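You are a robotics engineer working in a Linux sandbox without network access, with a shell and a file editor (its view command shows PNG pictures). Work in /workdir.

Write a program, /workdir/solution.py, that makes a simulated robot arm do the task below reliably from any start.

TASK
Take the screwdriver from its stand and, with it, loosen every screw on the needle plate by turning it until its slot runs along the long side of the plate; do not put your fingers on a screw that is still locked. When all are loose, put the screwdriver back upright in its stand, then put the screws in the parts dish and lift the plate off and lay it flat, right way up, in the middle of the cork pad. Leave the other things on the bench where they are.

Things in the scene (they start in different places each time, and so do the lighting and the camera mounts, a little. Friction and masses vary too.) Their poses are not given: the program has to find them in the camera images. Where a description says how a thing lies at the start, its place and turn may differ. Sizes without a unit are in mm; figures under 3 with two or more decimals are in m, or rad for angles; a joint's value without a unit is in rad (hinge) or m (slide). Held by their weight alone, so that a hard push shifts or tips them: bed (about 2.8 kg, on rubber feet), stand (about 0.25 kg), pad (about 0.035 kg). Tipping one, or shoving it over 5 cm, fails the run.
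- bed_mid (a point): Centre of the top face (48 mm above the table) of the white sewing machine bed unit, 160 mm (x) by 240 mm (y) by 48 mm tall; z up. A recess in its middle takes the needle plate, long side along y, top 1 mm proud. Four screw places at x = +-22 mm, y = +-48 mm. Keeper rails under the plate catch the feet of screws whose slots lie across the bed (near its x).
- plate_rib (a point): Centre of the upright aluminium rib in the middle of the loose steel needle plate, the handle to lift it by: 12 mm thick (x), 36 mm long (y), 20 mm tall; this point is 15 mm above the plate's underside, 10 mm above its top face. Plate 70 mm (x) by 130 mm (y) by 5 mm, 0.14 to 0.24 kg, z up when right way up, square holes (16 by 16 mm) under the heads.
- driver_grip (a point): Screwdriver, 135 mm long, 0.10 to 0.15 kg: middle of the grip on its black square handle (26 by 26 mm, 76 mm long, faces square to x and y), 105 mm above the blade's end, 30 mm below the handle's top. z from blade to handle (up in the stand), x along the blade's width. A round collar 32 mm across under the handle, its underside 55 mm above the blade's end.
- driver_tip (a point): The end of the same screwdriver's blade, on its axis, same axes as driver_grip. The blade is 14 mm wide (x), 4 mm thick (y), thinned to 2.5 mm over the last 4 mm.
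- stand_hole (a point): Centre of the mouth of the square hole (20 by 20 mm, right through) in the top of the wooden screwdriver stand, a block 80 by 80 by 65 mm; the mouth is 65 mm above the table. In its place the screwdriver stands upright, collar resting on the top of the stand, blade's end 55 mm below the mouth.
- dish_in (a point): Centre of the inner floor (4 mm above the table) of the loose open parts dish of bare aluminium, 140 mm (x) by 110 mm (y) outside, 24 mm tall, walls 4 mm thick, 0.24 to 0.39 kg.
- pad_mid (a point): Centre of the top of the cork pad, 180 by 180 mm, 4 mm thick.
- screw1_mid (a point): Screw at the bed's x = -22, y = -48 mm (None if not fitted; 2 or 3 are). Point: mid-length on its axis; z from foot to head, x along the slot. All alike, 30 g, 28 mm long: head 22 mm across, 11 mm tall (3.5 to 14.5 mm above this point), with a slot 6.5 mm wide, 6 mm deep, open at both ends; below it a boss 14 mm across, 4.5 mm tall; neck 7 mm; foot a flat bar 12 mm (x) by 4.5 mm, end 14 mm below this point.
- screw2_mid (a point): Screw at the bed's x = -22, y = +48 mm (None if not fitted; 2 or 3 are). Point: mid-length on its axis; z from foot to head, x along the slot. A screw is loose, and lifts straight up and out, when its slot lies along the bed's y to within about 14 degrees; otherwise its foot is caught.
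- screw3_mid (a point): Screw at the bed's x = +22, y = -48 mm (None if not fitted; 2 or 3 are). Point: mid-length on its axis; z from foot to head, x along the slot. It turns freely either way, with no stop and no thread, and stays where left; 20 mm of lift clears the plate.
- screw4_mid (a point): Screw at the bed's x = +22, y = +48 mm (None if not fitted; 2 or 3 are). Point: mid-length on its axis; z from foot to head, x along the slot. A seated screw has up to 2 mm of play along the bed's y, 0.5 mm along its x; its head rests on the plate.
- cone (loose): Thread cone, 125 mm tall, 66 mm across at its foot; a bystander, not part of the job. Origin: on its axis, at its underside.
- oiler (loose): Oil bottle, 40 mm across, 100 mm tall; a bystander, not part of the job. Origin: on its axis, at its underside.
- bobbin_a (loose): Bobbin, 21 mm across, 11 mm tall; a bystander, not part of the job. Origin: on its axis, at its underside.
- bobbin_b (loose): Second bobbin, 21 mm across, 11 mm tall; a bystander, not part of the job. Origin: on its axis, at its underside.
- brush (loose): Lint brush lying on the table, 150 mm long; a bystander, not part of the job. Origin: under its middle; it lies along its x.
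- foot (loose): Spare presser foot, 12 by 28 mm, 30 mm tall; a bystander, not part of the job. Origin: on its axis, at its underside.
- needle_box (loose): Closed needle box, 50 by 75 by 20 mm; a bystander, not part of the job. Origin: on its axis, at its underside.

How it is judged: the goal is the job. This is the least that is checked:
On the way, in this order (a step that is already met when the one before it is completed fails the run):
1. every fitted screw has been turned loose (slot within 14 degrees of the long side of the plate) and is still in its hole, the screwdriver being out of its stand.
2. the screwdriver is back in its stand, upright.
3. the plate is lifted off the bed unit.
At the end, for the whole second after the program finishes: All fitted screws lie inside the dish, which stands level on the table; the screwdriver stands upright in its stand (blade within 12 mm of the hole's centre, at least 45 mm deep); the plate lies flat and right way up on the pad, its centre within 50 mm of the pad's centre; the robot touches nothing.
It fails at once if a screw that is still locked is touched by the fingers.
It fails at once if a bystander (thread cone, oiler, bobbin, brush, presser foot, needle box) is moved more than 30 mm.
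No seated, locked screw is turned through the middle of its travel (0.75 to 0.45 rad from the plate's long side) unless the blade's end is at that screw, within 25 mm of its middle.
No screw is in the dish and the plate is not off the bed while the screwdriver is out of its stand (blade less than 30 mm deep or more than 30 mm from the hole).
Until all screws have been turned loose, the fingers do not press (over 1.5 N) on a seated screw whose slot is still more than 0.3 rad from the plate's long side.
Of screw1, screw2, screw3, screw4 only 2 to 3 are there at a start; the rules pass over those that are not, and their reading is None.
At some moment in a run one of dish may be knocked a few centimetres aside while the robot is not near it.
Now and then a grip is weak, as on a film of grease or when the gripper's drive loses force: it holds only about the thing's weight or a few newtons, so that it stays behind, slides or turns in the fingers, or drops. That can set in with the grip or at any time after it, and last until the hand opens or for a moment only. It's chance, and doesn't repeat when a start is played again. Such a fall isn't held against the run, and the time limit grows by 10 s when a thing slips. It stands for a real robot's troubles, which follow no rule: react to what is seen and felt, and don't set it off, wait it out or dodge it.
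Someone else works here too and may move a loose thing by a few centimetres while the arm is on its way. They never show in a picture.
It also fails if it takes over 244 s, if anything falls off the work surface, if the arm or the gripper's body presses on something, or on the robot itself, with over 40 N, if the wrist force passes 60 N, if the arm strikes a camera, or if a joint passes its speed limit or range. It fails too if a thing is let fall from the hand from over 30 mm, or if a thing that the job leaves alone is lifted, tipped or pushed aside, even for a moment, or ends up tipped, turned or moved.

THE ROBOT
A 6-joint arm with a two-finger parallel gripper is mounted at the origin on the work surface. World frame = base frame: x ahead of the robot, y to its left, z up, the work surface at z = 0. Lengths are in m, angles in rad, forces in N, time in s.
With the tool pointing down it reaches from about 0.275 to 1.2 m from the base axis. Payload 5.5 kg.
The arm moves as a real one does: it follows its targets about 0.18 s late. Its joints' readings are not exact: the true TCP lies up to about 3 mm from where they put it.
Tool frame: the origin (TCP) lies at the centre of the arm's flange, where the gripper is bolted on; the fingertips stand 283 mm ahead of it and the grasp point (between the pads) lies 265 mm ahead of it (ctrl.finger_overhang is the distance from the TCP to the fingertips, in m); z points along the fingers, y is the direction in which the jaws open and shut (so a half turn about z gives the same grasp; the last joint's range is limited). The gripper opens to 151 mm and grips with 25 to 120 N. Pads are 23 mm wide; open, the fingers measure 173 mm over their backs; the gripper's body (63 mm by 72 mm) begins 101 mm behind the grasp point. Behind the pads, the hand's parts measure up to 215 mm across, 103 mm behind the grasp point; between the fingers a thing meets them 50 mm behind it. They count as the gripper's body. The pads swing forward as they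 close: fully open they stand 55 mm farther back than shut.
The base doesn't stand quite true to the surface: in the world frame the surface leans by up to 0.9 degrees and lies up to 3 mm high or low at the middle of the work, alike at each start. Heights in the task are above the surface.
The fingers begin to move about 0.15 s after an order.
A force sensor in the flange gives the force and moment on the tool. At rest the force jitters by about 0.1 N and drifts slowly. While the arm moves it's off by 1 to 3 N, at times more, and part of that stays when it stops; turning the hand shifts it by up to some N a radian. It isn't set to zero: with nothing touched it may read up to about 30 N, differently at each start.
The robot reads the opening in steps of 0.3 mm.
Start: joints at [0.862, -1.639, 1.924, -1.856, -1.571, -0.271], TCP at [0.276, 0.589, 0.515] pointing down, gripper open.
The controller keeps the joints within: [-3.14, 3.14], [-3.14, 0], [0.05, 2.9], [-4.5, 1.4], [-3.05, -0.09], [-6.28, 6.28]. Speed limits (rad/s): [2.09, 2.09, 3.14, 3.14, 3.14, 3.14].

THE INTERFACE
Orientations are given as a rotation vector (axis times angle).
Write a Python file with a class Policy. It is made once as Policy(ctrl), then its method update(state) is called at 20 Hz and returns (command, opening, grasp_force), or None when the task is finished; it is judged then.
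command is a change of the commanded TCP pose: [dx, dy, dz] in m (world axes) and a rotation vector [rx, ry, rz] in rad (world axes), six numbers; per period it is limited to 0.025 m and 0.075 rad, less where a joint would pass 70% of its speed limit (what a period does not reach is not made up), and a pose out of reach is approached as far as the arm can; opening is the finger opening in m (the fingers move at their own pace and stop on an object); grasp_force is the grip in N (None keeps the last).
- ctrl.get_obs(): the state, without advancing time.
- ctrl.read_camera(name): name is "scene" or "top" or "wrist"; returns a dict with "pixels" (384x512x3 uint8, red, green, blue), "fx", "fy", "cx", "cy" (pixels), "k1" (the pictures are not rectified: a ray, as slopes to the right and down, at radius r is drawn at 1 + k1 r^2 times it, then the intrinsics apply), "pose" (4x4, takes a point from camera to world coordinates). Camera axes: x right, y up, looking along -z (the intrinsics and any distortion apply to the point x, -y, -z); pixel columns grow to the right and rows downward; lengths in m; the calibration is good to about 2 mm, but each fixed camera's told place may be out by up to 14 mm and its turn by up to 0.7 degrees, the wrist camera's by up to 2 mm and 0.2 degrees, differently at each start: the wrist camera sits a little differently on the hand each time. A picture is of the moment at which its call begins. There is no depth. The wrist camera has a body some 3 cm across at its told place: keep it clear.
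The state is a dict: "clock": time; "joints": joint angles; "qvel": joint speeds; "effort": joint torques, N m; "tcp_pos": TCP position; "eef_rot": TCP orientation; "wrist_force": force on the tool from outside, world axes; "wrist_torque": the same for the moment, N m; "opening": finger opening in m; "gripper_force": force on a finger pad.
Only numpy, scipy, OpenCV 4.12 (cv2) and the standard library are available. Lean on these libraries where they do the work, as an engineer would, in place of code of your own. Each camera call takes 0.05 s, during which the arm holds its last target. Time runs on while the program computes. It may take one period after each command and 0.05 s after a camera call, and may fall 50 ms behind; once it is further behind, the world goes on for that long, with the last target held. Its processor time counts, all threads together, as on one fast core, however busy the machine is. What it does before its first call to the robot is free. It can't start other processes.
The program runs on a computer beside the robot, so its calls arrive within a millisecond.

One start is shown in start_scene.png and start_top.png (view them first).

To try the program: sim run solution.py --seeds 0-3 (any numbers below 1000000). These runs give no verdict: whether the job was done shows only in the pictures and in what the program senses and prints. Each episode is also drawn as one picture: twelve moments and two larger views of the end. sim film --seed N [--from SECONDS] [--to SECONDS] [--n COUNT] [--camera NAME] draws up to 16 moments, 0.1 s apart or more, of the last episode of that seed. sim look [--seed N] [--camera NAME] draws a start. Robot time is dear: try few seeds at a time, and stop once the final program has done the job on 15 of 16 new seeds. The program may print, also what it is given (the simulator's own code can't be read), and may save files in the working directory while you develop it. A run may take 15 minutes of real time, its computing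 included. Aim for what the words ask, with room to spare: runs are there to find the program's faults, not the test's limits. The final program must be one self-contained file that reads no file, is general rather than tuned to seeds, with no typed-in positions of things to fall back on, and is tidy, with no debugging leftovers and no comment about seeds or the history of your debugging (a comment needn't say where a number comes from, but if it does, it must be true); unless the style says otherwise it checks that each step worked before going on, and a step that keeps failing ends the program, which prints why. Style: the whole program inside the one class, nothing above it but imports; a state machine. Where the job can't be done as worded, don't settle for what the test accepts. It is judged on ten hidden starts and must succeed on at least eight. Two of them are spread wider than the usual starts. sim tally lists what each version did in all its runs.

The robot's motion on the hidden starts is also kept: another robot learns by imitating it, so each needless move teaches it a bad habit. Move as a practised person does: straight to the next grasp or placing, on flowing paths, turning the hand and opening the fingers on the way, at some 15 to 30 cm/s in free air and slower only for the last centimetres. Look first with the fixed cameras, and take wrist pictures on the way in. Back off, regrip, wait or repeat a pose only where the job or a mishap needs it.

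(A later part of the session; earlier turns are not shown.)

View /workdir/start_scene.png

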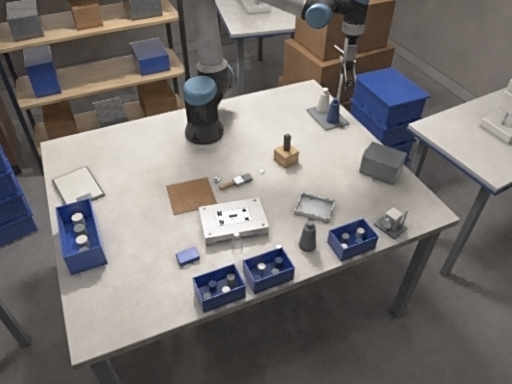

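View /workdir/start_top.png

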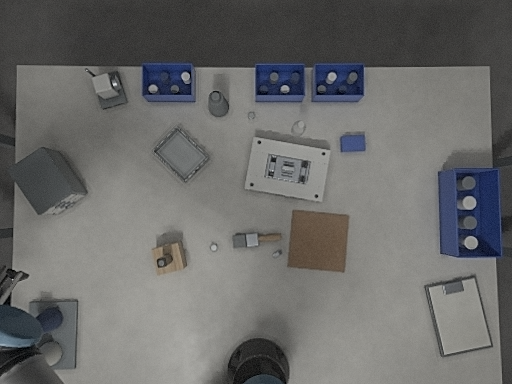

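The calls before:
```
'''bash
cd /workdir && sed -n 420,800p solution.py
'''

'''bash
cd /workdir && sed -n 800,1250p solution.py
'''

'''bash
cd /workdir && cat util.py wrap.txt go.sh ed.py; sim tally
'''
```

```text

        def follow():
            if self.time_left() < 1.1:
                self.track(self.picture(), name)
                self.steer(*rib())

        self.opening = 0.04 if self.plate_moved else 0.033
        self.travel(*rib(), clear=self.transit(self.world(name)), rise=self.rise_out(), drop=0.02)
        yield from self.move(follow, early=0.05)
        yield from self.lower(self.world(name, (0, 0, top + 0.003)), 0.04)
        if not (yield from self.grip("plate", 0.012, 30.0)):
            self.lost = ("plate", self.hand())
            return self.retry(self.find_plate, "the fingers missed the rib")
        self.overhang = self.hand()[2] - self.world(name, (0, 0, top - 0.005))[2]
        return self.place_plate

    def place_plate(self):
        """Lays the plate in the middle of the pad and checks on the way up that it lies there."""
        def spot(height):
            return self.world("pad", (0, 0, self.PAD_TOP + height + self.overhang))

        def follow():
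            if self.time_left() < 1.4:
                self.track(self.picture(), "pad")
                self.steer(spot(0.016))

        self.travel(spot(0.016), clear=self.CARRY_HEIGHT + self.overhang, rise=0.02, drop=0.05)
        yield from self.move(follow, early=0.05)
        if not self.dropped() and self.now - self.seen["pad"] > 1.4:
            if not (yield from self.find_again("pad")):
                return self.retry(self.place_plate, "the pad is not to be seen")
            self.travel(spot(0.016), clear=0.08, drop=0.03)
            yield from self.move(early=0.05)
        if self.dropped():
            self.halt()
            self.held, self.overhang, self.lost = None, 0.0, ("plate", self.hand())
            return self.retry(self.find_plate, "the plate slipped from the fingers")
        touched = (yield from self.lower(spot(0.005), 0.022, early=0.1)) or (yield from self.lower(spot(-0.006), 0.009, limit=3.0))
        self.note("pad", touched, self.hand()[2] - spot(0)[2], self.now - self.seen["pad"])
        yield from self.let_go(0.05)
        self.lost, self.support["plate"], start = ("plate", self.hand()), self.PAD_TOP, self.now
        self.place("plate", np.r_[self.hand()[:2], self.hand()[3] + np.pi / 2], 0.005)
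        self.travel(self.goal()[:3] + (0, 0, 0.11))
        yield from self.move(lambda: self.time_left() < 0.1 and self.track(self.picture(), "plate"), settle=0.3)
        yield from self.move(settle=0.1)
        if self.seen["plate"] > start and self.plate_on_pad():
            return None
        return self.retry(self.find_plate, "the plate is not seen on the pad")

    # ------------------------------------------------------------------ states: fetching what fell

    def find_plate(self):
        """Looks for the plate around where it left the fingers."""
        where = self.lost[1]
        self.opening = 0.04
        self.travel(self.viewpoint(np.r_[where[:2], 0.18]), clear=0.18, rise=0.03)
        yield from self.move(settle=0.4)
        picture = self.picture()
        for support in (self.PAD_TOP, self.BED_TOP):
            self.support["plate"] = support
            pose = self.match(picture, "plate", (*where[:2], where[3] + np.pi / 2), (0.09, 0.09, np.pi), 0.0012)
            if pose is not None and self.on("bed", pose) == (support == self.BED_TOP):
                self.place("plate", pose, 0.005)
                in_recess = np.linalg.norm(pose[:2] - self.world("bed")[:2]) < 0.003
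                self.support["plate"] = support if self.on("pad", pose) or self.on("bed", pose) else 0.0
                self.plate_moved = not in_recess
                return None if self.plate_on_pad() else self.take_plate
        return self.retry(self.search, "the plate is not near where it was lost")

    def search(self):
        """Clears the top camera's view and finds what fell by comparison with the first picture."""
        what, where = self.lost
        self.opening = self.LOOKING_GAP
        self.travel(self.home[:3], self.home[3], clear=self.home[2], rise=self.rise_out())
        yield from self.rest()
        picture = self.picture("top")
        self.track_from_above(picture, "dish")
        news = self.news(picture, what, where)
        self.note("news", news and {k: v for k, v in vars(news).items() if k != "busy"})
        if news is None:
            if what == "screw" and np.linalg.norm(where[:2] - self.world("dish")[:2]) < 0.12:
                print("The screw is nowhere outside the dish; it fell into it.")
                self.screw.cleared = True
                return self.take_screw
            return self.retry(self.take_driver if what == "driver" else self.search, f"the {what} cannot be found")
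        if what == "plate":
            self.lost = (what, np.r_[news.middle, 0.0, self.facing(), 0.0])
            self.travel(np.r_[news.middle, 0.18], self.facing(), clear=self.home[2])
            return self.find_plate
        self.lost = (what, where, news)
        return self.take_fallen_screw if what == "screw" else self.take_fallen_driver

    def take_fallen_screw(self):
        """Picks a screw off the table or the bed, with the fingers where there is room for them."""
        _, where, news = self.lost
        self.lost = ("screw", where)

        def crowding(yaw):
            across = np.array([np.sin(yaw), -np.cos(yaw)])
            return sum(news.busy(news.middle + side * reach * across) for side in (-1, 1) for reach in (0.026, 0.034))

        yaw = min(self.facing() + np.array([0, 1, -1, 2, -2, 3]) * np.pi / 6, key=crowding)
        floor = self.world("bed")[2] + self.x[self.TABLE][1:] @ (news.middle - self.world("bed")[:2]) + news.support
        self.opening = 0.05
        self.travel(np.r_[news.middle, floor + 0.035], yaw, clear=self.CARRY_HEIGHT + 0.03, drop=0.06)
        yield from self.move(early=0.05)
        yield from self.lower(np.r_[news.middle, floor + 0.004], 0.02)
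        if not (yield from self.grip("screw", 0.03, 25.0)):
            return self.retry(self.search, "the fingers missed the fallen screw")
        self.overhang = 0.008
        return self.place_screw

    def take_fallen_driver(self):
        """Grips the lying screwdriver at a slant, so that a quarter turn of the hand stands it up."""
        _, where, news = self.lost
        self.lost, name, slant = ("driver", where), "fallen handle", np.pi / 4
        self.support[name] = news.support
        self.place(name, np.r_[news.middle, self.nearest(news.heading, self.goal()[3], 2 * np.pi)], 0.01)
        self.opening = 0.05
        self.travel(self.world(name, (-0.075, 0, 0.15)), self.yaw(name), clear=0.18)
        yield from self.move(settle=0.3)
        if not self.track(self.picture(), name):
            return self.retry(self.search, "the fallen screwdriver is not where it seemed")
        grip = self.world(name, (0.005, 0, 0.0105))
        self.travel(grip + (0, 0, 0.035), self.yaw(name), -slant, clear=0.15, drop=0.05)
        yield from self.rest()
        yield from self.lower(grip, 0.02)
        if not (yield from self.grip("driver", 0.028, 50.0)):
            return self.retry(self.search, "the fingers missed the fallen screwdriver")
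        self.hold_driver(self.world(name, (0.095, 0, 0.018)), np.pi / 2 - slant - 0.04)
        self.driver.firm, self.driver.faltered = False, True
        self.travel(self.goal()[:3] + (0, 0, 0.12), pitch=-slant)
        yield from self.move(early=0.3)
        return self.return_driver

    # ------------------------------------------------------------------ steps shared by the states

    def watch_work(self):
        picture = self.picture()
        self.look_at_bed(picture)
        return self.driver_slipped(picture)

    def calibrate(self, picture):
        """Refines the camera's mount from where the fingertips show."""
        if self.calibrations < 4 and abs(self.obs["opening"] - self.LOOKING_GAP) < 0.0005:
            self.calibrations += self.refine(picture, "fingers")

    def find_again(self, name):
        """Rises for a wider look at a thing that was not seen on the way in. True if it is found."""
        self.travel(self.viewpoint(self.world(name, (0, 0, 0.2)), 0.09), clear=0.2, rise=0.05)
        yield from self.move(settle=0.3)
        return self.track(self.picture(), name) or self.track_from_above(self.picture("scene"), name)

    def steer_blade(self, height):
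        yaw = self.blade_yaw()
        self.steer(self.head(self.screw, height) - self.tip(yaw), yaw)

    def hold_driver(self, tip, swing):
        """Records how the screwdriver sits in the fingers, given where its blade's end is in the world."""
        hand = self.hand()
        local = self.attitude(hand).inv().apply(tip - hand[:3]) + (0, 0, self.PAD_MIDDLE)
        reach = Rotation.from_euler("y", -swing).apply(local) * (1, 0, 1)
        self.driver = SimpleNamespace(reach=reach, slide=0.0, swing=swing, bias=None, doubts=0,
                                      firm=True, faltered=False, crosswise=False, errand=self.return_driver)
        self.overhang = reach[2] - self.PAD_MIDDLE

    # ------------------------------------------------------------------ what is known of the work

    @property
    def now(self):
        return self.obs["clock"]

    @staticmethod
    def nearest(angle, reference, period):
        """The angle, shifted by whole periods to lie nearest to the reference."""
        return reference + (angle - reference + period / 2) % period - period / 2

    def yaw(self, name):
        return self.x[self.AT[name]][2]

    def world(self, name, points=(0, 0, 0), x=None):
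        """Takes points from a thing's frame, whose origin is on what it stands on, to the world."""
        x = self.x if x is None else x
        px, py, yaw = x[self.AT[name]]
        height, sx, sy = x[self.TABLE]
        c, s = np.cos(yaw), np.sin(yaw)
        turn = np.array([[1, 0, -sx], [0, 1, -sy], [sx, sy, 1]]) @ np.array([[c, -s, 0], [s, c, 0], [0, 0, 1]])
        z = height + sx * (px - self.table_mid[0]) + sy * (py - self.table_mid[1]) + self.support[name]
        return np.asarray(points) @ turn.T + (px, py, z)

    def on(self, name, points, margin=0.0):
        """Whether points, seen from above, lie within a thing's outline."""
        c, s = np.cos(self.yaw(name)), np.sin(self.yaw(name))
        local = (np.asarray(points)[..., :2] - self.world(name)[:2]) @ np.array([[c, -s], [s, c]])
        return np.all(np.abs(local) < np.add(self.SHAPES[name][1], margin), axis=-1)

    def plate_on_pad(self):
        return np.linalg.norm(self.world("plate")[:2] - self.world("pad")[:2]) < 0.02

    def side(self):
        """+1 or -1: the end of the bed, along its y, at which the dish lies."""
        along = self.world("bed", (0, 1, 0)) - self.world("bed")
        return 1 if along @ (self.world("dish") - self.world("bed")) > 0 else -1

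    def facing(self):
        """The hand's yaw with the jaws across the plate and the camera towards the dish."""
        return self.yaw("bed") + self.side() * np.pi / 2

    def leaning_yaw(self):
        """The yaw at which a slanted hand at the stand leans outwards and over the bed."""
        stand, bed = self.world("stand")[:2], self.world("bed")[:2]
        way = (bed - stand) / np.linalg.norm(bed - stand) + 0.5 * stand / np.linalg.norm(stand)
        return np.arctan2(way[1], way[0])

    def blade_yaw(self):
        """The hand's yaw that lines the blade up with the slot of the present screw."""
        yaw = self.yaw("bed") + self.slot(self.screw)[0] + self.driver.crosswise * np.pi / 2
        return self.nearest(yaw, self.facing() if self.driver.crosswise else self.yaw("bed") + 0.6 * self.side(), np.pi)

    def viewpoint(self, point, back=0.06):
        """A place for the hand from which the wrist camera sees a point clear of the fingers."""
        yaw = self.goal()[3]
        return point - back * np.array([np.cos(yaw), np.sin(yaw), 0.0])

    def rise_out(self):
        """How far the empty hand must rise before it moves sideways."""
        near_stand = np.linalg.norm(self.goal()[:2] - self.world("stand")[:2]) < 0.04
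        return max(self.world("stand", (0, 0, self.HANDLE_TOP + 0.012))[2] - self.goal()[2], 0.0) if near_stand else 0.025

    def transit(self, point):
        """The height at which the empty hand crosses to a point: low if it stays over the bed."""
        return self.HEAD_TOP + 0.03 if self.on("bed", self.goal()) and self.on("bed", point) else self.CARRY_HEIGHT

    def slot(self, screw):
        """The angle of a screw's slot from the bed's x, and the screw's offset from its place."""
        measured, offsets, weights = np.array(screw.slots[-12:]).T
        agree = np.abs(np.sin(measured[:, None] - measured)) < 0.1
        best = np.argmax(agree @ weights)
        weights = weights * agree[best]
        angle = np.average(self.nearest(measured, measured[best], np.pi), weights=weights)
        offset = np.average(offsets * np.cos(measured - angle), weights=weights)
        across = np.array([-np.sin(angle), np.cos(angle)])
        play = np.array([0.0006, 0.0012]) ** 2 * across
        return angle, play * offset / (play @ across + 0.0002 ** 2)

    def head(self, screw, height):
        offset = self.slot(screw)[1] if screw.slots else 0.0
        return self.world("bed", (*(screw.place + offset), height))

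    def is_loose(self, screw):
        return bool(screw.slots) and (screw.handled or abs(np.cos(self.slot(screw)[0])) < np.sin(self.LOOSE))

    def all_loose(self):
        return all(s.cleared or s.votes < 0 or self.is_loose(s) for s in self.screws)

    def next_locked(self):
        """The first locked screw on the shortest round from the hand to the stand."""
        locked = [s for s in self.screws if s.votes > 0 and s.slots and not s.cleared and not self.is_loose(s)]

        def length(order):
            path = [self.hand()[:2], *(self.head(s, 0)[:2] for s in order), self.world("stand")[:2]]
            return np.linalg.norm(np.diff(path, axis=0), axis=1).sum()

        return min(itertools.permutations(locked), key=length)[0] if locked else None

    def in_hand(self, points, slide, swing):
        """Takes points of the held screwdriver, given from the grasp point, to tool axes at the fingertips."""
        return Rotation.from_euler("y", swing).apply(np.add(points, (0, 0, slide))) - (0, 0, self.PAD_MIDDLE)

    def tip(self, yaw=None, pitch=0.0):
        """From the fingertips to the end of the held screwdriver's blade, in world axes."""
        pose = (0, 0, 0, self.goal()[3] if yaw is None else yaw, pitch)
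        return self.attitude(pose).apply(self.in_hand(self.driver.reach, self.driver.slide, self.driver.swing))

    # ------------------------------------------------------------------ motion

    @staticmethod
    def attitude(pose):
        return Rotation.from_euler("xyz", (np.pi, pose[4], pose[3]))

    def measured(self):
        return np.array(self.obs["tcp_pos"]), Rotation.from_rotvec(self.obs["eef_rot"])

    def hand(self):
        """The measured pose of the hand."""
        place, turn = self.measured()
        axes = turn.as_matrix()
        yaw = self.nearest(np.arctan2(axes[0, 1], -axes[1, 1]), self.aim()[3], 2 * np.pi)
        return np.r_[place + axes[:, 2] * self.ctrl.finger_overhang, yaw, -np.arcsin(axes[2, 0])]

    def stroke(self, change, duration, delay=0.0):
        """Adds a movement with a bell-shaped speed; overlapping ones sum to a flowing path."""
        self.strokes.append((self.phase + delay, duration, np.array(change, float)))

    def aim(self, ahead=0.0):
        """The pose of the hand on the planned path."""
        return self.base + sum(change * np.sin(np.pi / 2 * min(max((self.phase + ahead - start) / duration, 0), 1)) ** 2
                               for start, duration, change in self.strokes)

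    def goal(self):
        return self.aim(np.inf)

    def time_left(self):
        return max([start + duration - self.phase for start, duration, _ in self.strokes], default=0.0)

    def halt(self):
        """Drops the rest of the planned path, easing off but going no lower."""
        here, speed = self.aim(), (self.aim(0.01) - self.aim()) / 0.01
        if here[2] < self.hand()[2]:
            here[2], speed[2] = self.hand()[2], 0.0
        self.base, self.strokes = here - speed * 0.08, []
        self.stroke(speed * 0.16, 0.25, delay=-0.125)

    def command(self):
        """The next step of the commanded TCP pose; the path waits where a step would be too much for the joints."""
        lapse, self.sent_at = np.clip(self.now - self.sent_at, 0.05, 0.1), self.now
        pose = self.aim(lapse)
        turn = (self.attitude(pose) * self.sent[1].inv()).as_rotvec()
        step = pose[:3] - self.attitude(pose).apply((0, 0, self.ctrl.finger_overhang)) - self.sent[0]
        length, angle = np.linalg.norm(step), np.linalg.norm(turn)
        sweep = length / np.linalg.norm(self.sent[0][:2])
        share = 1 / max(1.0, length / 0.022, angle / 0.074, sweep / 0.055, (1 + abs(pose[4])) * (angle + sweep) / 0.1)
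        self.sent = (self.sent[0] + share * step, Rotation.from_rotvec(share * turn) * self.sent[1])
        self.phase += share * lapse
        self.base = self.base + sum(c for s, d, c in self.strokes if s + d <= self.phase)
        self.strokes = [(s, d, c) for s, d, c in self.strokes if s + d > self.phase]
        return share * np.r_[step, turn]

    @staticmethod
    def pace(distance, turn=0.0):
        return 0.3 + max(abs(distance) / 0.24, abs(turn) / 1.1)

    def travel(self, point, yaw=None, pitch=0.0, clear=None, rise=0.0, drop=0.0):
        """Plans a way to a point: straight, or an arc up by `rise`, across at height `clear` and down by `drop`."""
        start = self.goal()
        across = np.r_[point, start[3] if yaw is None else yaw, pitch] - start
        turn = max(abs(across[3]), 1.5 * abs(across[4]))
        if clear is None:
            self.stroke(across, self.pace(np.linalg.norm(across[:3]), turn))
            return

        def when(part, whole, duration):
            return duration * np.arccos(1 - 2 * np.clip(part / max(whole, 1e-9), 0, 1)) / np.pi

        # The stretch of the way, if any, on which the hand passes the screwdriver in its stand.
        across[2], length = 0.0, np.linalg.norm(across[:2])
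        stand = self.world("stand", (0, 0, self.HANDLE_TOP + 0.015 + self.overhang))
        middle = (stand[:2] - start[:2]) @ across[:2] / max(length, 1e-9)
        half = np.sqrt(max(0.075 ** 2 - np.sum((stand[:2] - start[:2]) ** 2) + middle ** 2, 0.0))
        passes = self.held != "driver" and half > 0 and -half / 2 < middle < length + half / 2

        top = max(clear, start[2], point[2], stand[2] if passes else 0.0)
        up, down = top - start[2], top - point[2]
        t_up, t_across, t_down = self.pace(up), self.pace(length, turn), self.pace(down)
        leave = when(rise, up, t_up) if up > 0.001 else 0.0
        sink = max(t_across - when(down - drop, down, t_down), t_across / 2)
        if passes:
            leave = max(leave, when(stand[2] - 0.008 - start[2], up, t_up) - when(middle - half, length, t_across))
            if point[2] < stand[2]:
                sink = max(sink, when(middle + half, length, t_across) - when(top - stand[2] + 0.008, down, t_down))
        self.stroke((0, 0, up, 0, 0), t_up)
        self.stroke(across, t_across, leave)
        if down > 0:
            self.stroke((0, 0, -down, 0, 0), t_down, leave + sink)

    def steer(self, point, yaw=None, pitch=0.0):
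        """Bends the path under way so that it ends at a newly measured point."""
        goal, left = self.goal(), self.time_left()
        change = np.r_[point, goal[3] if yaw is None else yaw, pitch] - goal
        size, turn = np.linalg.norm(change[:3]), np.abs(change[3:]).max()
        needed = max(np.sqrt(size / 0.2), size / 0.18, np.sqrt(turn / 1.5), turn / 0.9)
        self.stroke(change, max(needed, 0.7 * left, min(left, 0.3), 0.01))

    def move(self, follow=None, early=0.0, settle=0.0, period=0.2):
        """Runs the path until `early` before or `settle` after its end, calling `follow` at intervals.

        True if `follow` or the loss of the load cut it short.
        """
        ended = np.inf
        while True:
            if self.time_left() <= early:
```

```text
            if self.time_left() <= early:
                ended = min(ended, self.now)
                if self.now - ended >= settle:
                    return False
            if self.dropped() or self.driver_falters():
                return True
            if follow and self.next_picture <= self.now < ended + settle:
                self.next_picture = self.now + period - 0.01
                if follow():
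                    return True
            yield

    def rest(self):
        """Ends the path in free air and makes up whatever part of it the controller has cut off."""
        if not (yield from self.move(settle=0.5)):
            self.sent = self.measured()
            yield from self.move(settle=0.2)

    def lower(self, point, speed, limit=4.0, early=-0.15):
        """Goes slowly down to a point. True if it stopped at a contact."""
        change = np.r_[point - self.goal()[:3], 0.0, 0.0]
        self.stroke(change * (1, 1, 0, 0, 0), 0.2)
        pieces = max(round(abs(change[2]) / speed / 0.1), 1)
        for i in range(pieces):
            self.stroke((0, 0, change[2] / pieces, 0, 0), 0.2, 0.1 * i)
        forces, end = [], self.phase + self.time_left() - early
        while self.phase < end and not self.dropped():
            forces.append(self.obs["wrist_force"][2])
            if forces[-1] - np.median(forces[-10:]) > limit:
                self.base, self.strokes = self.goal(), []
                self.base[2] = self.hand()[2] + 0.04 * speed
                yield
                return True
            yield
        return False

    def grip(self, what, width, force, stop=0.0):
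        """Closes the fingers, at most to `stop`. True if they hold something; if not, they open again."""
        before, start, last = self.opening, self.now, np.inf
        self.opening, self.force, self.held = stop, force, what
        while self.now - start < 0.3 or (abs(self.obs["opening"] - last) > 1e-4 and self.now - start < 2.0):
            last = self.obs["opening"]
            yield
        self.note("grip", self.obs["opening"])
        if self.obs["opening"] < width + 0.003 and not self.dropped():
            return True
        yield from self.let_go(before)
        return False

    def dropped(self):
        """Whether the fingers have closed on nothing."""
        if self.held is None:
            return False
        if self.opening == 0.0:
            return self.obs["opening"] < 0.005
        return self.obs["opening"] < self.opening + 0.001 and self.obs["gripper_force"] < 0.3

    def driver_falters(self):
        """True at the moment when the grip on the screwdriver is felt to weaken."""
        if self.held != "driver" or self.driver.faltered or self.obs["gripper_force"] > 0.5 * self.force:
            return False
        self.driver.faltered = True
        return True

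    def let_go(self, opening):
        start, free = self.now, min(opening - 0.002, self.obs["opening"] + 0.01)
        self.opening, self.held, self.overhang = opening, None, 0.0
        while self.obs["opening"] < free and self.now - start < 1.5:
            yield

    def note(self, *a):
        pass

    # ------------------------------------------------------------------ pictures

    def picture(self, camera="wrist"):
        """A picture with its calibration, the camera's motion, a white balance and a mask of what the hand hides."""
        (place, turn), opening = self.measured(), self.obs["opening"]
        picture = SimpleNamespace(**self.ctrl.read_camera(camera), wrist=camera == "wrist", hand=self.hand(), time=self.now)
        self.obs = self.ctrl.get_obs()
        lapse = max(self.now - picture.time, 0.01)
        picture.spin = (self.measured()[1] * turn.inv()).as_rotvec() / lapse
        picture.velocity = (self.measured()[0] - place) / lapse + np.cross(picture.spin, picture.pose[:3, 3] - place)
        self.prepare(picture, opening)
        return picture

    def prepare(self, picture, opening):
        picture.free = np.ones(picture.pixels.shape[:2], np.uint8)
        if picture.wrist:
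            for part in self.hand_parts(opening / 2):
                outline = self.project(picture, self.seen_frame(picture, "fingers", part), on_hand=True)
                cv2.fillConvexPoly(picture.free, cv2.convexHull(outline.astype(np.int32)), 0)
        sample = picture.pixels[::8, ::8][picture.free[::8, ::8] > 0].astype(np.float32) + 1
        tint = sample / sample.mean(1, keepdims=True)
        grey = np.abs(tint[:, 0] - tint[:, 2]) < 0.2
        picture.gain = 1 / np.median(tint[grey & (sample[:, 1] > np.median(sample[:, 1]) * 0.8)], axis=0)

    def hand_parts(self, half):
        """Corner points of convex pieces that enclose the hand and its load, from the fingertips in tool axes."""
        def box(x, y, z):
            return list(itertools.product((-x, x), y, z))

        parts = [box(0.021, (-0.047, 0.047), (-0.19, -0.132))]
        for s in (-1, 1):
            parts.append(box(0.0135, (s * (half - 0.002), s * (half + 0.014)), (-0.06, 0.001)))
            parts.append(box(0.02, (s * (half - 0.002), s * (half + 0.04)), (-0.053,))
                         + box(0.022, (s * 0.005, s * 0.045), (-0.14,)))
        if self.held == "driver":
            collar = [(0.018 * np.cos(a), 0.019 * np.sin(a), 0.053) for a in np.linspace(0, 2 * np.pi, 12)]
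            for part in (collar + box(0.016, (-0.016, 0.016), (-0.032,)), box(0.008, (-0.008, 0.008), (0.05, 0.108))):
                parts.append(self.in_hand(part, self.driver.slide, self.driver.swing))
        elif self.held == "screw":
            parts.append(box(0.013, (-0.013, 0.013), (-0.012, 0.02)))
        elif self.held == "plate":
            parts.append(box(0.068, (-0.038, 0.038), (0.0, 0.01)))
        return parts

    def eye(self, picture, x=None, on_hand=False):
        """Axes and place of the camera, with the estimated error of its mount taken out."""
        axes, place = picture.pose[:3, :3], picture.pose[:3, 3]
        if not picture.wrist:
            return axes, place
        x = self.x if x is None else x
        mount, trail = x[self.MOUNT], x[self.TRAIL] * (not on_hand)
        axes, place = axes @ cv2.Rodrigues(mount[3:])[0], place + axes @ mount[:3]
        return cv2.Rodrigues(-trail * picture.spin)[0] @ axes, place - trail * picture.velocity

    def smear(self, picture, point):
        """Half the length of the motion blur at a point."""
        sight = point - picture.pose[:3, 3]
        motion = picture.velocity + np.cross(picture.spin, sight)
        return np.linalg.norm(np.cross(motion, sight)) / np.linalg.norm(sight) * max(self.x[self.TRAIL], 0.001)

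    def project(self, picture, points, x=None, on_hand=False):
        """Pixel places of world points; those that move with the hand do not trail."""
        axes, place = self.eye(picture, x, on_hand)
        local = (points - place) @ axes
        slope = local[..., :2] / np.maximum(-local[..., 2:], 0.01) * (1, -1)
        radius2 = np.minimum(slope[..., :1] ** 2 + slope[..., 1:] ** 2, 2.0)
        return slope * (1 + picture.k1 * radius2) * (picture.fx, picture.fy) + (picture.cx, picture.cy)

    def sample(self, picture, points, on_hand=False):
        """White-balanced colours at a two-dimensional array of world points, and which of them are in view."""
        where = self.project(picture, points, on_hand=on_hand).astype(np.float32)
        colours = cv2.remap(picture.pixels, where, None, cv2.INTER_LINEAR, borderMode=cv2.BORDER_REPLICATE)
        return colours * picture.gain, cv2.remap(picture.free, where, None, cv2.INTER_NEAREST) > 0

    @staticmethod
    def brightness(colours):
        return (colours[..., 0] + colours[..., 1] + colours[..., 2]) / 3

    @staticmethod
    def warmth(colours):
        return (colours[..., 0] - colours[..., 2]) / (colours[..., 0] + colours[..., 2] + 20)

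    def cue(self, name, colours, cell):
        """A map, from 0 to 1, of what marks a thing: wood colour, dark marks, a busy rim or plain darkness."""
        if name in ("pad", "stand"):
            return np.clip((self.warmth(colours) - 0.03) / 0.09, 0, 1)
        light = np.log(self.brightness(colours) + 10)
        if name in ("handle", "fallen handle"):
            return np.clip((np.percentile(light, 80) - light) / 1.5, 0, 1)
        if name == "dish":
            window = np.ones((int(0.008 / cell) | 1,) * 2)
            plain = cv2.dilate(np.abs(self.warmth(colours)), window) < 0.15
            return np.clip(cv2.morphologyEx(light, cv2.MORPH_GRADIENT, window) / 0.3, 0, 1) * plain
        window = np.ones((int(0.016 / cell) | 1,) * 2)
        return np.clip(cv2.morphologyEx(light, cv2.MORPH_BLACKHAT, window) / 0.4, 0, 1)

    def stencil(self, name, x, y, eye, cell):
        """Where, in a thing's own frame, its cue should be high and where low; the stand also shows its sides."""
        height, (hx, hy) = self.SHAPES[name][:2]
        layers = np.linspace(0, height / eye[2], 4) if name == "stand" else [0.0]
        out = np.min([np.maximum(np.abs(x - k * eye[0]) - hx * (1 - k), np.abs(y - k * eye[1]) - hy * (1 - k))
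                      for k in layers], axis=0)
        x, y = np.abs(x), np.abs(y)
        if name == "bed":
            dot, gap = np.hypot(x - 0.066, y - 0.1), np.maximum(x - 0.0355, y - 0.0655)
            return (dot < 0.005) * 2 + (np.abs(gap) < 0.7 * cell), (dot > 0.009) & (gap > 0.006) & (out < -0.004)
        if name == "plate":
            stripe = np.maximum(np.abs(np.abs(x - 0.0168) - 0.0043), y - 0.016)
            return stripe < 0.0011, (stripe > 0.0025) & (x > 0.014) & (out < 0.002)
        if name == "dish":
            return np.abs(out + 0.002) < 0.003, (np.abs(out - 0.0115) < 0.0045) | (np.abs(out + 0.021) < 0.005)
        band = {"handle": 0.003, "fallen handle": 0.008}.get(name, 0.018)
        return (out < 0) & (out > -band), (out > 0) & (out < band)

    def match(self, picture, name, guess, reach, cell, others=None):
        """Best x, y, yaw of a thing within `reach` of a guess, by matching in a rectified view; None if poor."""
        height, half, period, least = self.SHAPES[name]
        n = int((1.9 if name == "stand" else 1.25) * np.hypot(*half) / cell) + 2
        nx, ny = (int(r / cell) + n for r in reach[:2])
        gx, gy = np.mgrid[-nx:nx + 1, -ny:ny + 1] * cell + np.reshape(guess[:2], (2, 1, 1))
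        x = self.x.copy()
        x[self.AT[name]] = guess
        top = self.world(name, (0, 0, height), x)
        lean = top[:2] - guess[:2]
        colours, visible = self.sample(picture, np.dstack([gx + lean[0], gy + lean[1], np.full_like(gx, top[2])]))
        cue = (self.cue(name, colours, cell) * visible).astype(np.float32)
        for other, (ox, oy, yaw) in (others or {}).items():
            corners = cv2.boxPoints((((oy - gy[0, 0]) / cell, (ox - gx[0, 0]) / cell),
                                     [(2 * h + 0.006) / cell for h in self.SHAPES[other][1][::-1]], -np.degrees(yaw)))
            cv2.fillConvexPoly(cue, corners.round().astype(np.int32), 0.0)
        visible = visible.astype(np.float32)
        kx, ky = (np.mgrid[-n:n + 1, -n:n + 1] * cell).astype(np.float32)
        step = min(3 * cell / np.hypot(*half), 0.12)
        turns = int(min(reach[2], period / 2) / step + 0.5)
        best = (np.array(guess, float), -1.0)
        ex, ey, ez = self.eye(picture)[1] - (*top[:2], 0.0)
        for yaw in guess[2] + step * np.arange(-turns, turns + 1):
            c, s = float(np.cos(yaw)), float(np.sin(yaw))
            means = []
            for part in self.stencil(name, c * kx + s * ky, c * ky - s * kx, (c * ex + s * ey, c * ey - s * ex, ez), cell):
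                part = (part / part.sum()).astype(np.float32)
                share = cv2.matchTemplate(visible, part, cv2.TM_CCORR) if picture.wrist else 1.0
                means.append(cv2.matchTemplate(cue, part, cv2.TM_CCORR) / np.maximum(share, 0.6))
            score = means[0] - means[1]
            i, j = np.unravel_index(score.argmax(), score.shape)
            if score[i, j] > best[1]:
                best = (np.array([gx[i + n, 0], gy[0, j + n], yaw]), float(score[i, j]))
        self.note("match", name, round(best[1], 2), best[0] - guess)
        return best[0] if best[1] > least else None

    def in_view(self, picture, name):
        """The share of a thing's outline that the picture should show."""
        height, (hx, hy) = self.SHAPES[name][:2]
        ring = [[(i * hx, j * hy, height) for i in np.linspace(-1, 1, 7) for j in np.linspace(-1, 1, 7)
                 if max(abs(i), abs(j)) == 1]]
        return self.sample(picture, self.world(name, ring))[1].mean()

    def track(self, picture, name):
        """Updates a thing's pose from a wrist picture, searching around if it is not where it was."""
        known, precise = self.seen[name] > -np.inf, name in ("bed", "stand", "handle")
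        if name == "handle":
            sight = self.eye(picture)[1] - self.world("stand", (0, 0, self.HANDLE_TOP))
            if np.linalg.norm(sight[:2]) > 0.7 * sight[2]:
                return False
            if not known:
                self.place(name, self.x[self.AT["stand"]], 0.003)
        share = self.in_view(picture, name)
        if not (precise and known and share > 0.3 and self.refine(picture, name)):
            if share < 0.55:
                return False
            reach, cell = {"handle": ((0.008, 0.008, np.pi), 0.0007), "plate": ((0.02, 0.02, 0.3), 0.001),
                           "fallen handle": ((0.025, 0.025, 0.3), 0.001),
                           "dish": ((0.075, 0.075, 0.5), 0.003)}.get(name, ((0.07, 0.07, 0.12), 0.003))
            pose = self.match(picture, name, self.x[self.AT["stand" if name == "handle" else name]].copy(), reach, cell)
            if pose is None:
                return False
            before = self.x.copy(), self.cov.copy()
            self.place(name, pose, 0.01)
            if precise and not self.refine(picture, name):
                self.x, self.cov = before
                return False
        self.seen[name] = picture.time
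        return True

    def track_from_above(self, picture, name):
        """Updates a thing's pose from a fixed camera, whose error is taken from where it shows the bed."""
        bed = self.match(picture, "bed", self.x[self.AT["bed"]].copy(), (0.05, 0.05, 0.06), 0.003)
        pose = self.match(picture, name, self.x[self.AT[name]].copy(), (0.12, 0.12, 0.8), 0.003)
        if bed is None or pose is None:
            return False
        self.place(name, pose + np.r_[self.x[self.AT["bed"]][:2] - bed[:2], 0.0], 0.01)
        self.seen[name] = picture.time
        return True

    def news(self, picture, what, where):
        """The fallen thing in a top picture: the patch, of fitting size and near `where`, that the first one lacks."""
        cell, n = 0.002, 150
        grid = np.moveaxis(np.mgrid[-n:n + 1, -n:n + 1] * cell, 0, -1) + where[:2]
        on_bed = self.on("bed", grid)
        error = self.first_poses["bed"][:2] - self.world("bed")[:2]
        points = np.dstack([grid + error, self.world("bed")[2] + 0.012 + self.PLATE_TOP * on_bed])
        new, old = (cv2.GaussianBlur(np.log(self.brightness(self.sample(p, points)[0]) + 20), (0, 0), 1.0).astype(np.float32)
                    for p in (picture, self.first_view))
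        change = new - old - np.median(new - old)
        busy = cv2.morphologyEx(new, cv2.MORPH_GRADIENT, np.ones((5, 5)))
        fresh = np.abs(change) * ~self.on("stand", grid, 0.012)
        if what == "screw":
            fresh *= (busy > 0.1) & ~self.on("dish", grid, 0.008)
        elif what == "driver":
            fresh *= change < 0
        for screw in self.screws:
            if not (screw is self.screw and what == "screw" and 0 < screw.votes < 1):
                fresh *= np.linalg.norm(grid - self.head(screw, 0)[:2], axis=-1) > 0.014
        size = {"screw": 0.024, "driver": 0.04, "plate": 0.08}[what]
        level = cv2.GaussianBlur(fresh.astype(np.float32), (0, 0), size / 3 / cell)
        distance = np.linalg.norm(grid - where[:2], axis=-1)
        i, j = np.unravel_index(np.argmax(level / (1 + (distance / 0.2) ** 2)), level.shape)
        self.note("level", level[i, j])
        if level[i, j] < 0.04:
            return None
        middle, heading = grid[i, j], 0.0
        if what == "driver":
            middle, heading = self.lying_driver(change.clip(None, 0) * (fresh > 0), np.abs(change), (i, j), cell)
            middle = grid[0, 0] + middle
        support = self.PLATE_TOP * self.on("bed", middle)
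        blocked = busy + (on_bed & (support == 0)) + self.on("dish", grid) + self.on("stand", grid)
        blocked = cv2.blur(blocked, (9, 9))

        def busy_at(point):
            return blocked[tuple(np.clip(np.round((point - grid[0, 0]) / cell).astype(int), 0, 2 * n))]

        return SimpleNamespace(middle=middle, heading=heading, support=support, busy=busy_at)

    @staticmethod
    def lying_driver(darker, changed, near, cell):
        """The middle of a lying handle, from the maps' corner, and the direction in which its blade points."""
        best = (-np.inf, None, None)
        x, y = np.mgrid[-50:51, -50:51] * cell
        for heading in np.arange(0, 2 * np.pi, np.pi / 18):
            along, across = x * np.cos(heading) + y * np.sin(heading), np.abs(y * np.cos(heading) - x * np.sin(heading))
            handle = (np.abs(along) < 0.04) & (across < 0.012)
            shaft = (np.abs(along - 0.07) < 0.022) & (across < 0.005)
            score = (cv2.filter2D(-darker.astype(np.float32), -1, handle / handle.sum())
                     + 0.5 * cv2.filter2D(np.minimum(changed, 0.25), -1, shaft / shaft.sum()))
            low = np.maximum(np.subtract(near, 20), 0)
            score = score[low[0]:low[0] + 41, low[1]:low[1] + 41]
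            if score.max() > best[0]:
                best = (score.max(), (low + np.unravel_index(score.argmax(), score.shape)) * cell, heading)
        return best[1:]

    def place(self, name, pose, spread):
        at = self.AT[name]
        self.x[at] = pose
        self.cov[at], self.cov[:, at] = 0.0, 0.0
        self.cov[at, at] = np.diag([spread, spread, 0.2]) ** 2

    def seen_frame(self, picture, name, points, x=None):
        """Takes points to the world from a thing's frame or, for the fingers, from the tool's at the fingertips."""
        if name == "fingers":
            return picture.hand[:3] + np.asarray(points) @ self.attitude(picture.hand).as_matrix().T
        return self.world(name, points, x)

    def marks(self, picture, name):
        """Rows of x, y, z, direction across and width of a thing's dark marks (width 0: an outer edge)."""
        rows = []
        if name == "fingers":
            for s in (-1, 1):
                rows += [(0.0097, s * y, 0, 0, 0) for y in (0.036, 0.037, 0.038)]
                rows += [(0.0094 - t, s * (0.0415 + 0.55 * t), 0, s * 1.07, 0) for t in (0.003, 0.005, 0.007, 0.009)]
            return np.array(rows)
        if name == "bed":
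            for sx, sy in itertools.product((-1, 1), repeat=2):
                rows += [(sx * 0.066, sy * 0.1, 0.0485, a, 0.012) for a in np.arange(4) * np.pi / 4]
                rows += [(sx * 0.0355, sy * y, 0.048, 0, 0.0015) for y in (0.006, 0.018, 0.03)]
                rows += [(sx * x, sy * 0.0655, 0.048, np.pi / 2, 0.0015) for x in (0.002, 0.007)]
                rows += [(sx * 0.021, sy * 0.009, 0.049, 0, 0.0025)]
            return np.array(rows)
        height, (half, _) = self.SHAPES[name][:2]
        for a in np.arange(4) * np.pi / 2:
            c, s = np.cos(a), np.sin(a)
            face = self.world(name, [(half * c, half * s, height), (0, 0, height)])
            shows = name == "stand" and (self.eye(picture)[1] - face[0]) @ (face[0] - face[1]) > 0
            rows += [(half * c - t * s, half * s + t * c, 0.0 if shows else height, a, 0.0)
                     for t in np.linspace(-1, 1, 6) * (half - 0.007)]
        return np.array(rows)

    def find_marks(self, picture, name, marks, reach):
        """How far each mark lies from where it is expected, along its direction across, and whether it was found."""
        step = 0.00025
        normal = np.c_[np.cos(marks[:, 3]), np.sin(marks[:, 3]), np.zeros(len(marks))]
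        along = np.cross((0, 0, 1), normal)
        n, widths = int(reach / step), np.round(marks[:, 4] / 2 / step).astype(int)
        extent = n + widths.max() + 8
        offsets = np.arange(-extent, extent + 1)
        points = (marks[:, None, None, :3] + along[:, None, None] * np.array([-0.001, 0, 0.001])[:, None, None]
                  + normal[:, None, None] * (offsets * step)[:, None])
        points = self.seen_frame(picture, name, points.reshape(-1, len(offsets), 3))
        colours, visible = self.sample(picture, points, name == "fingers")
        value = colours[..., 2] - colours[..., 0] if name == "stand" else self.brightness(colours)
        value, visible = value.reshape(len(marks), 3, -1).mean(1), visible.reshape(len(marks), 3, -1).all(1)
        slope = gaussian_filter1d(value, 2.5, axis=1, order=1)
        rows, centres = np.arange(len(marks))[:, None], extent + np.arange(-n, n + 1)
        rise, fall = slope[rows, centres + widths[:, None]], -slope[rows, centres - widths[:, None]]
        response = np.where(widths[:, None] > 0, np.sqrt(np.maximum(rise, 0) * np.maximum(fall, 0)), rise)
        peak = np.clip(response.argmax(1), 1, 2 * n - 1)
        a, b, c = (response[rows[:, 0], peak + k] for k in (-1, 0, 1))
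        shown = np.all(visible | (np.abs(offsets) > widths[:, None] + 10), axis=1) | (name == "fingers")
        found = shown & (b > (0.5 if name == "stand" else 0.8)) & (b >= a) & (b >= c)
        shift = (peak - n + 0.5 * (a - c) / np.minimum(a - 2 * b + c, -1e-6)) * step
        return np.where(found, shift, 0.0), found, shown, normal

    def refine(self, picture, name):
        """Kalman update of a thing's pose, the table plane and the camera mount from the thing's marks."""
        marks, before = self.marks(picture, name), self.x.copy()
        index = np.r_[0:9, self.AT.get(name, slice(0, 0)), -3:0]
        prior = self.cov + np.diag(np.r_[np.zeros(9), [0.00005, 0.00005, 0.0002] * len(self.SHAPES), 0, 0, 0] ** 2)
        for reach in (0.008 if name == "stand" else 0.004, 0.003, 0.002):
            shift, found, shown, normal = self.find_marks(picture, name, marks, reach)
            if found.sum() < 9:
                self.x = before
                return False
            points, normal = marks[found, :3], normal[found]

            def show(offset, x):
                return self.project(picture, self.seen_frame(picture, name, points + offset, x), x, name == "fingers")

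            def expect(x):
                return show(x[self.SWELL[name]] * normal if name in self.SWELL else 0.0, x)

            pixels = expect(self.x)
            tangent = show(0.001 * np.cross((0, 0, 1), normal), self.x) - show(0.0, self.x)
            across = tangent[:, ::-1] * (1, -1) / np.linalg.norm(tangent, axis=1, keepdims=True)
            miss = np.sum(across * (show(shift[found, None] * normal, self.x) - pixels), 1)
            jacobian = np.zeros((len(points), len(self.x)))
            for k in index:
                x = self.x.copy()
                x[k] += 1e-5
                jacobian[:, k] = np.sum(across * (expect(x) - pixels), 1) / 1e-5
            miss += jacobian @ (self.x - before)
            # Each picture has a small error of pose and time of its own, common to all its marks.
            wobble = jacobian[:, np.r_[0:6, self.TRAIL]] * np.r_[[0.0003] * 3, [0.0005] * 3, 0.002]
            spread = jacobian @ prior @ jacobian.T + wobble @ wobble.T
            blur = 1 + self.smear(picture, self.seen_frame(picture, name, (0, 0, 0))) / 0.003
            noise = np.full(len(points), (0.5 * blur) ** 2)
            for _ in range(4):
                inverse = np.linalg.inv(spread + np.diag(noise))
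                residual = noise * (inverse @ miss) / blur
                noise = (0.5 * blur * (1 + (residual / 0.7) ** 2)) ** 2
            gain = prior @ jacobian.T @ inverse
            self.x = before + gain @ miss
        self.note("refine", name, int(shown.sum()), int(found.sum()), int(np.sum(np.abs(residual) < 0.8)),
                  round(float(np.median(np.abs(residual))), 2), round(float(miss @ inverse @ miss), 1))
        if np.sum(np.abs(residual) < 0.8) < max(9, 0.55 * shown.sum()):
            self.x = before
            return False
        self.cov = prior - gain @ jacobian @ prior
        return True

    def look_at_bed(self, picture):
        """Updates the bed's pose and, for each screw place in view, whether a screw is there and how its slot lies."""
        if not self.track(picture, "bed"):
            return
        steps = np.arange(-12, 13) * 0.001
        square = np.stack(np.meshgrid(steps, steps, 0.0), -1)[:, :, 0]
        for screw in self.screws:
            head = self.world("bed", (*screw.place, self.HEAD_TOP) + 0.75 * square)
            smear = self.smear(picture, head[12, 12])
            if screw.turning or screw.cleared or smear > 0.002 or not self.sample(picture, head)[1].all():
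                continue
            # An empty hole is a dark square with lighter plate all round it.
            colours = self.sample(picture, self.world("bed", (*screw.place, self.PLATE_TOP) + square))[0]
            light = np.log(self.brightness(colours) + 10)
            rims = [np.median(np.rot90(light, k)[1:3, 7:18]) for k in range(4)]
            hole = sorted(rims)[1] - np.percentile(light[7:18, 7:18], 80)
            if hole > 0.3:
                screw.votes -= 1.0
                continue
            angle, offset, contrast = self.find_slot(picture, np.r_[screw.place, self.HEAD_TOP])
```

```text
import numpy as np, cv2, pickle
def ray(c,uv):
    uv=np.atleast_2d(np.array(uv,float)); d=(uv-[c['cx'],c['cy']])/[c['fx'],c['fy']]; u=d.copy()
    for _ in range(8): u=d/(1+c['k1']*(u**2).sum(1,keepdims=True))
    return np.c_[u[:,0],-u[:,1],-np.ones(len(u))]@c['pose'][:3,:3].T
def plane(c,uv,z):
    r=ray(c,uv);o=c['pose'][:3,3]; return o+r*((z-o[2])/r[:,2:3])
def proj(c,P):
    q=(np.atleast_2d(P)-c['pose'][:3,3])@c['pose'][:3,:3]; u=np.c_[q[:,0],-q[:,1]]/-q[:,2:3]
    return u*(1+c['k1']*(u**2).sum(1,keepdims=True))*[c['fx'],c['fy']]+[c['cx'],c['cy']]
def load(f): return pickle.load(open(f,'rb'))
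def mont(ims,n,f='m.png',s=1):
    ims=[cv2.resize(i,None,fx=s,fy=s,interpolation=cv2.INTER_CUBIC) if s!=1 else i for i in ims]
    ims=[i if i.ndim==3 else np.dstack([i]*3) for i in ims]
    while len(ims)%n: ims.append(ims[0]*0)
    cv2.imwrite(f,np.vstack([np.hstack(ims[i:i+n]) for i in range(0,len(ims),n)])[:,:,::-1])
def rd(k):
    f=open(f'/workdir/d/r{k}.pkl','rb');L=[]
    while True:
        try: L.append(pickle.load(f))
        except Exception: break
    return L
def notes(k,kinds=None,t0=0,t1=999):
    np.set_printoptions(precision=4,suppress=True,linewidth=200)
    for e in rd(k):
        if e[0]=='note' and t0<=e[1]<=t1 and (kinds is None or e[2][0] in kinds): print(round(e[1],2),*e[2])
def pics(k,t0=0,t1=999): return [(*e[:2],load(e[2]),*e[3:]) for e in rd(k) if e[0]=='pic' and t0<=e[1]<=t1]
def sheet(k,t0,t1,n=16,mask=False,crop=None,s=1,cols=4):
    P=[e for e in pics(k,t0,t1)];P=[P[i] for i in sorted(set(np.linspace(0,len(P)-1,n).round().astype(int)))];ims=[]
    for e in P:
        im=e[2]['pixels'].copy()
        if mask: cv2.drawContours(im,cv2.findContours(1-e[2]['free'],cv2.RETR_LIST,cv2.CHAIN_APPROX_NONE)[0],-1,(255,0,0))
        if crop: im=im[crop[1]:crop[3],crop[0]:crop[2]].copy()
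        im=cv2.resize(im,None,fx=s,fy=s,interpolation=cv2.INTER_CUBIC)
        cv2.putText(im,f'{e[1]:.2f}',(3,14),0,.5,(255,255,0));ims.append(im)
    mont(ims,cols)
def sig(k,t0,t1,every=1):
    np.set_printoptions(precision=1,suppress=True,linewidth=200)
    for e in [e for e in rd(k) if e[0]=='obs' and t0<=e[1]<=t1][::every]:
        st=e[2];print(f'{e[1]:.2f}',e[5],'aim',e[3][:4]*[1e3,1e3,1e3,57.3],'err',(e[4]-e[3])[:4]*[1e3,1e3,1e3,57.3],'F',st['wrist_force'],f"op {st['opening']*1e3:.1f} gf {st['gripper_force']:.1f} cpu {e[6]*1e3:.0f}")
def policy():
    import importlib, solution, types
    importlib.reload(solution)
    return solution.Policy(types.SimpleNamespace(finger_overhang=.2832))
def aspic(e):
    import types
    return types.SimpleNamespace(**e[2])
def peaks(k,thr=9):
    O=[e for e in rd(k) if e[0]=='obs'];F=np.array([e[2]['wrist_force'] for e in O])
    from scipy.ndimage import median_filter
    D=F-median_filter(F,(61,1),mode='nearest');n=np.linalg.norm(D,axis=1)
    for i in range(1,len(n)-1):
        if n[i]>thr and n[i]==n[max(i-10,0):i+10].max(): print(k,f'{O[i][1]:.2f}',O[i][5],D[i].round(1))
def grips(k):
    O=[e for e in rd(k) if e[0]=='obs'];N=[e for e in rd(k) if e[0]=='note' and e[2][0]=='grip'];out=[]
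    for n in N:
        seg=[e for e in O if e[1]>=n[1]];w=None
        for i,e in enumerate(seg):
            if e[2]['gripper_force']<14: w=e;break
        if w is not None: out.append(f"{n[1]:.0f}:{n[2][1]*1e3:.0f}mm/{seg[0][2]['gripper_force']:.0f}N/{w[1]-n[1]:.2f}s")
    print(k,*out)

import pickle as _pk, os as _os, time as _tm
_P = Policy
class Policy(_P):
    def __init__(s, ctrl):
        super().__init__(ctrl)
        k = 0
        while True:
            try: s._f = open(f'/workdir/d/r{k}.pkl', 'xb'); break
            except FileExistsError: k += 1
        print('log', k); s._k = k; s._st = None
    def _w(s, *a): _pk.dump(a, s._f); s._f.flush()
    def picture(s, camera='wrist'):
        op = s.obs['opening']; p = super().picture(camera)
        d = dict(vars(p)); fn = f'/workdir/d/r{s._k}_{p.time:.2f}{camera}.pkl'; _pk.dump(d, open(fn, 'wb'))
        s._w('pic', p.time, fn, s.x.copy(), s.held, op); return p
    def note(s, *a):
        s._w('note', s.now, a)
        if a[0] not in ('rows', 'glint', 'place', 'refine', 'match', 'grip', 'screw'): print(round(s.now, 1), *[np.round(v, 4) if isinstance(v, (float, np.ndarray)) else v for v in a])
    def update(s, st):
        t = _tm.process_time(); INJECT(s, st); r = super().update(st); dt = _tm.process_time() - t
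        g = s.machine.gi_yieldfrom if r is not None else None
        name = g.__name__ if g else None
        if name != s._st: s._st = name; s._w('note', s.now, ('state', name))
        s._w('obs', st['clock'], st, s.aim(), s.hand(), name, dt, s.x.copy())
        if r is None: print('end', round(s.now, 1), 'mount/table', np.round(s.x[:9] * 1000, 1))
        return r if r is None else AFTER(s, r)
def INJECT(s, st): pass
def AFTER(s, r): return r
#!/bin/bash
cat solution.py wrap.txt $2 > dev.py; sim run dev.py --seeds $1
def edit(pairs,f='solution.py'):
    s=open(f).read()
    for a,b in pairs:
        assert s.count(a)==1,(s.count(a),a)
        s=s.replace(a,b)
    open(f,'w').write(s)
def method(name,new,f='solution.py'):
    import re
    s=open(f).read()
    m=re.search(r'^    def '+name+r'\(.*?(?=^    def |^    @|^    # ---|\Z)',s,re.S|re.M); assert m,name
    s=s[:m.start()]+(new.strip('\n')+'\n\n' if new else '')+s[m.end():]
    open(f,'w').write(s.rstrip('\n')+'\n')
versions 1-2: 3 runs
version 3, probe2.py: 1 runs, on seeds 0; peak wrist force 68 N, highest fall 0 mm, largest shift of a thing to be left alone 0 mm
version 4, probe2.py: 1 runs, on seeds 0; peak wrist force 8 N, highest fall 0 mm, largest shift of a thing to be left alone 0 mm
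version 5, dev.py: 1 runs, on seeds 0; peak wrist force 8 N, highest fall 0 mm, largest shift of a thing to be left alone 0 mm
version 6, dev.py: 2 runs, on seeds 0-1; peak wrist force 18 N, highest fall 0 mm, largest shift of a thing to be left alone 0 mm
version 7, dev.py: 3 runs, on seeds 2-4; peak wrist force 22 N, highest fall 0 mm, largest shift of a thing to be left alone 0 mm
version 8, dev.py: 3 runs, on seeds 4-6; peak wrist force 47 N, highest fall 1 mm, largest shift of a thing to be left alone 0 mm
version 9, dev.py: 2 runs, on seeds 6-7; peak wrist force 24 N, highest fall 107 mm, largest shift of a thing to be left alone 0 mm
version 10, dev.py: 2 runs, on seeds 8-9; peak wrist force 57 N, highest fall 185 mm, largest shift of a thing to be left alone 0 mm
version 11, dev.py: 1 runs, on seeds 8; peak wrist force 18 N, highest fall 110 mm, largest shift of a thing to be left alone 0 mm
version 12, dev2.py: 2 runs, on seeds 10-11; peak wrist force 61 N, highest fall 14 mm, largest shift of a thing to be left alone 0 mm
version 13, dev.py: 8 runs, on seeds 12-19; peak wrist force 26 N, highest fall 9 mm, largest shift of a thing to be left alone 0 mm
version 14, dev.py: 4 runs, on seeds 12,15,19-20; peak wrist force 23 N, highest fall 144 mm, largest shift of a thing to be left alone 0 mm
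The program as it stands hasn't run.
```

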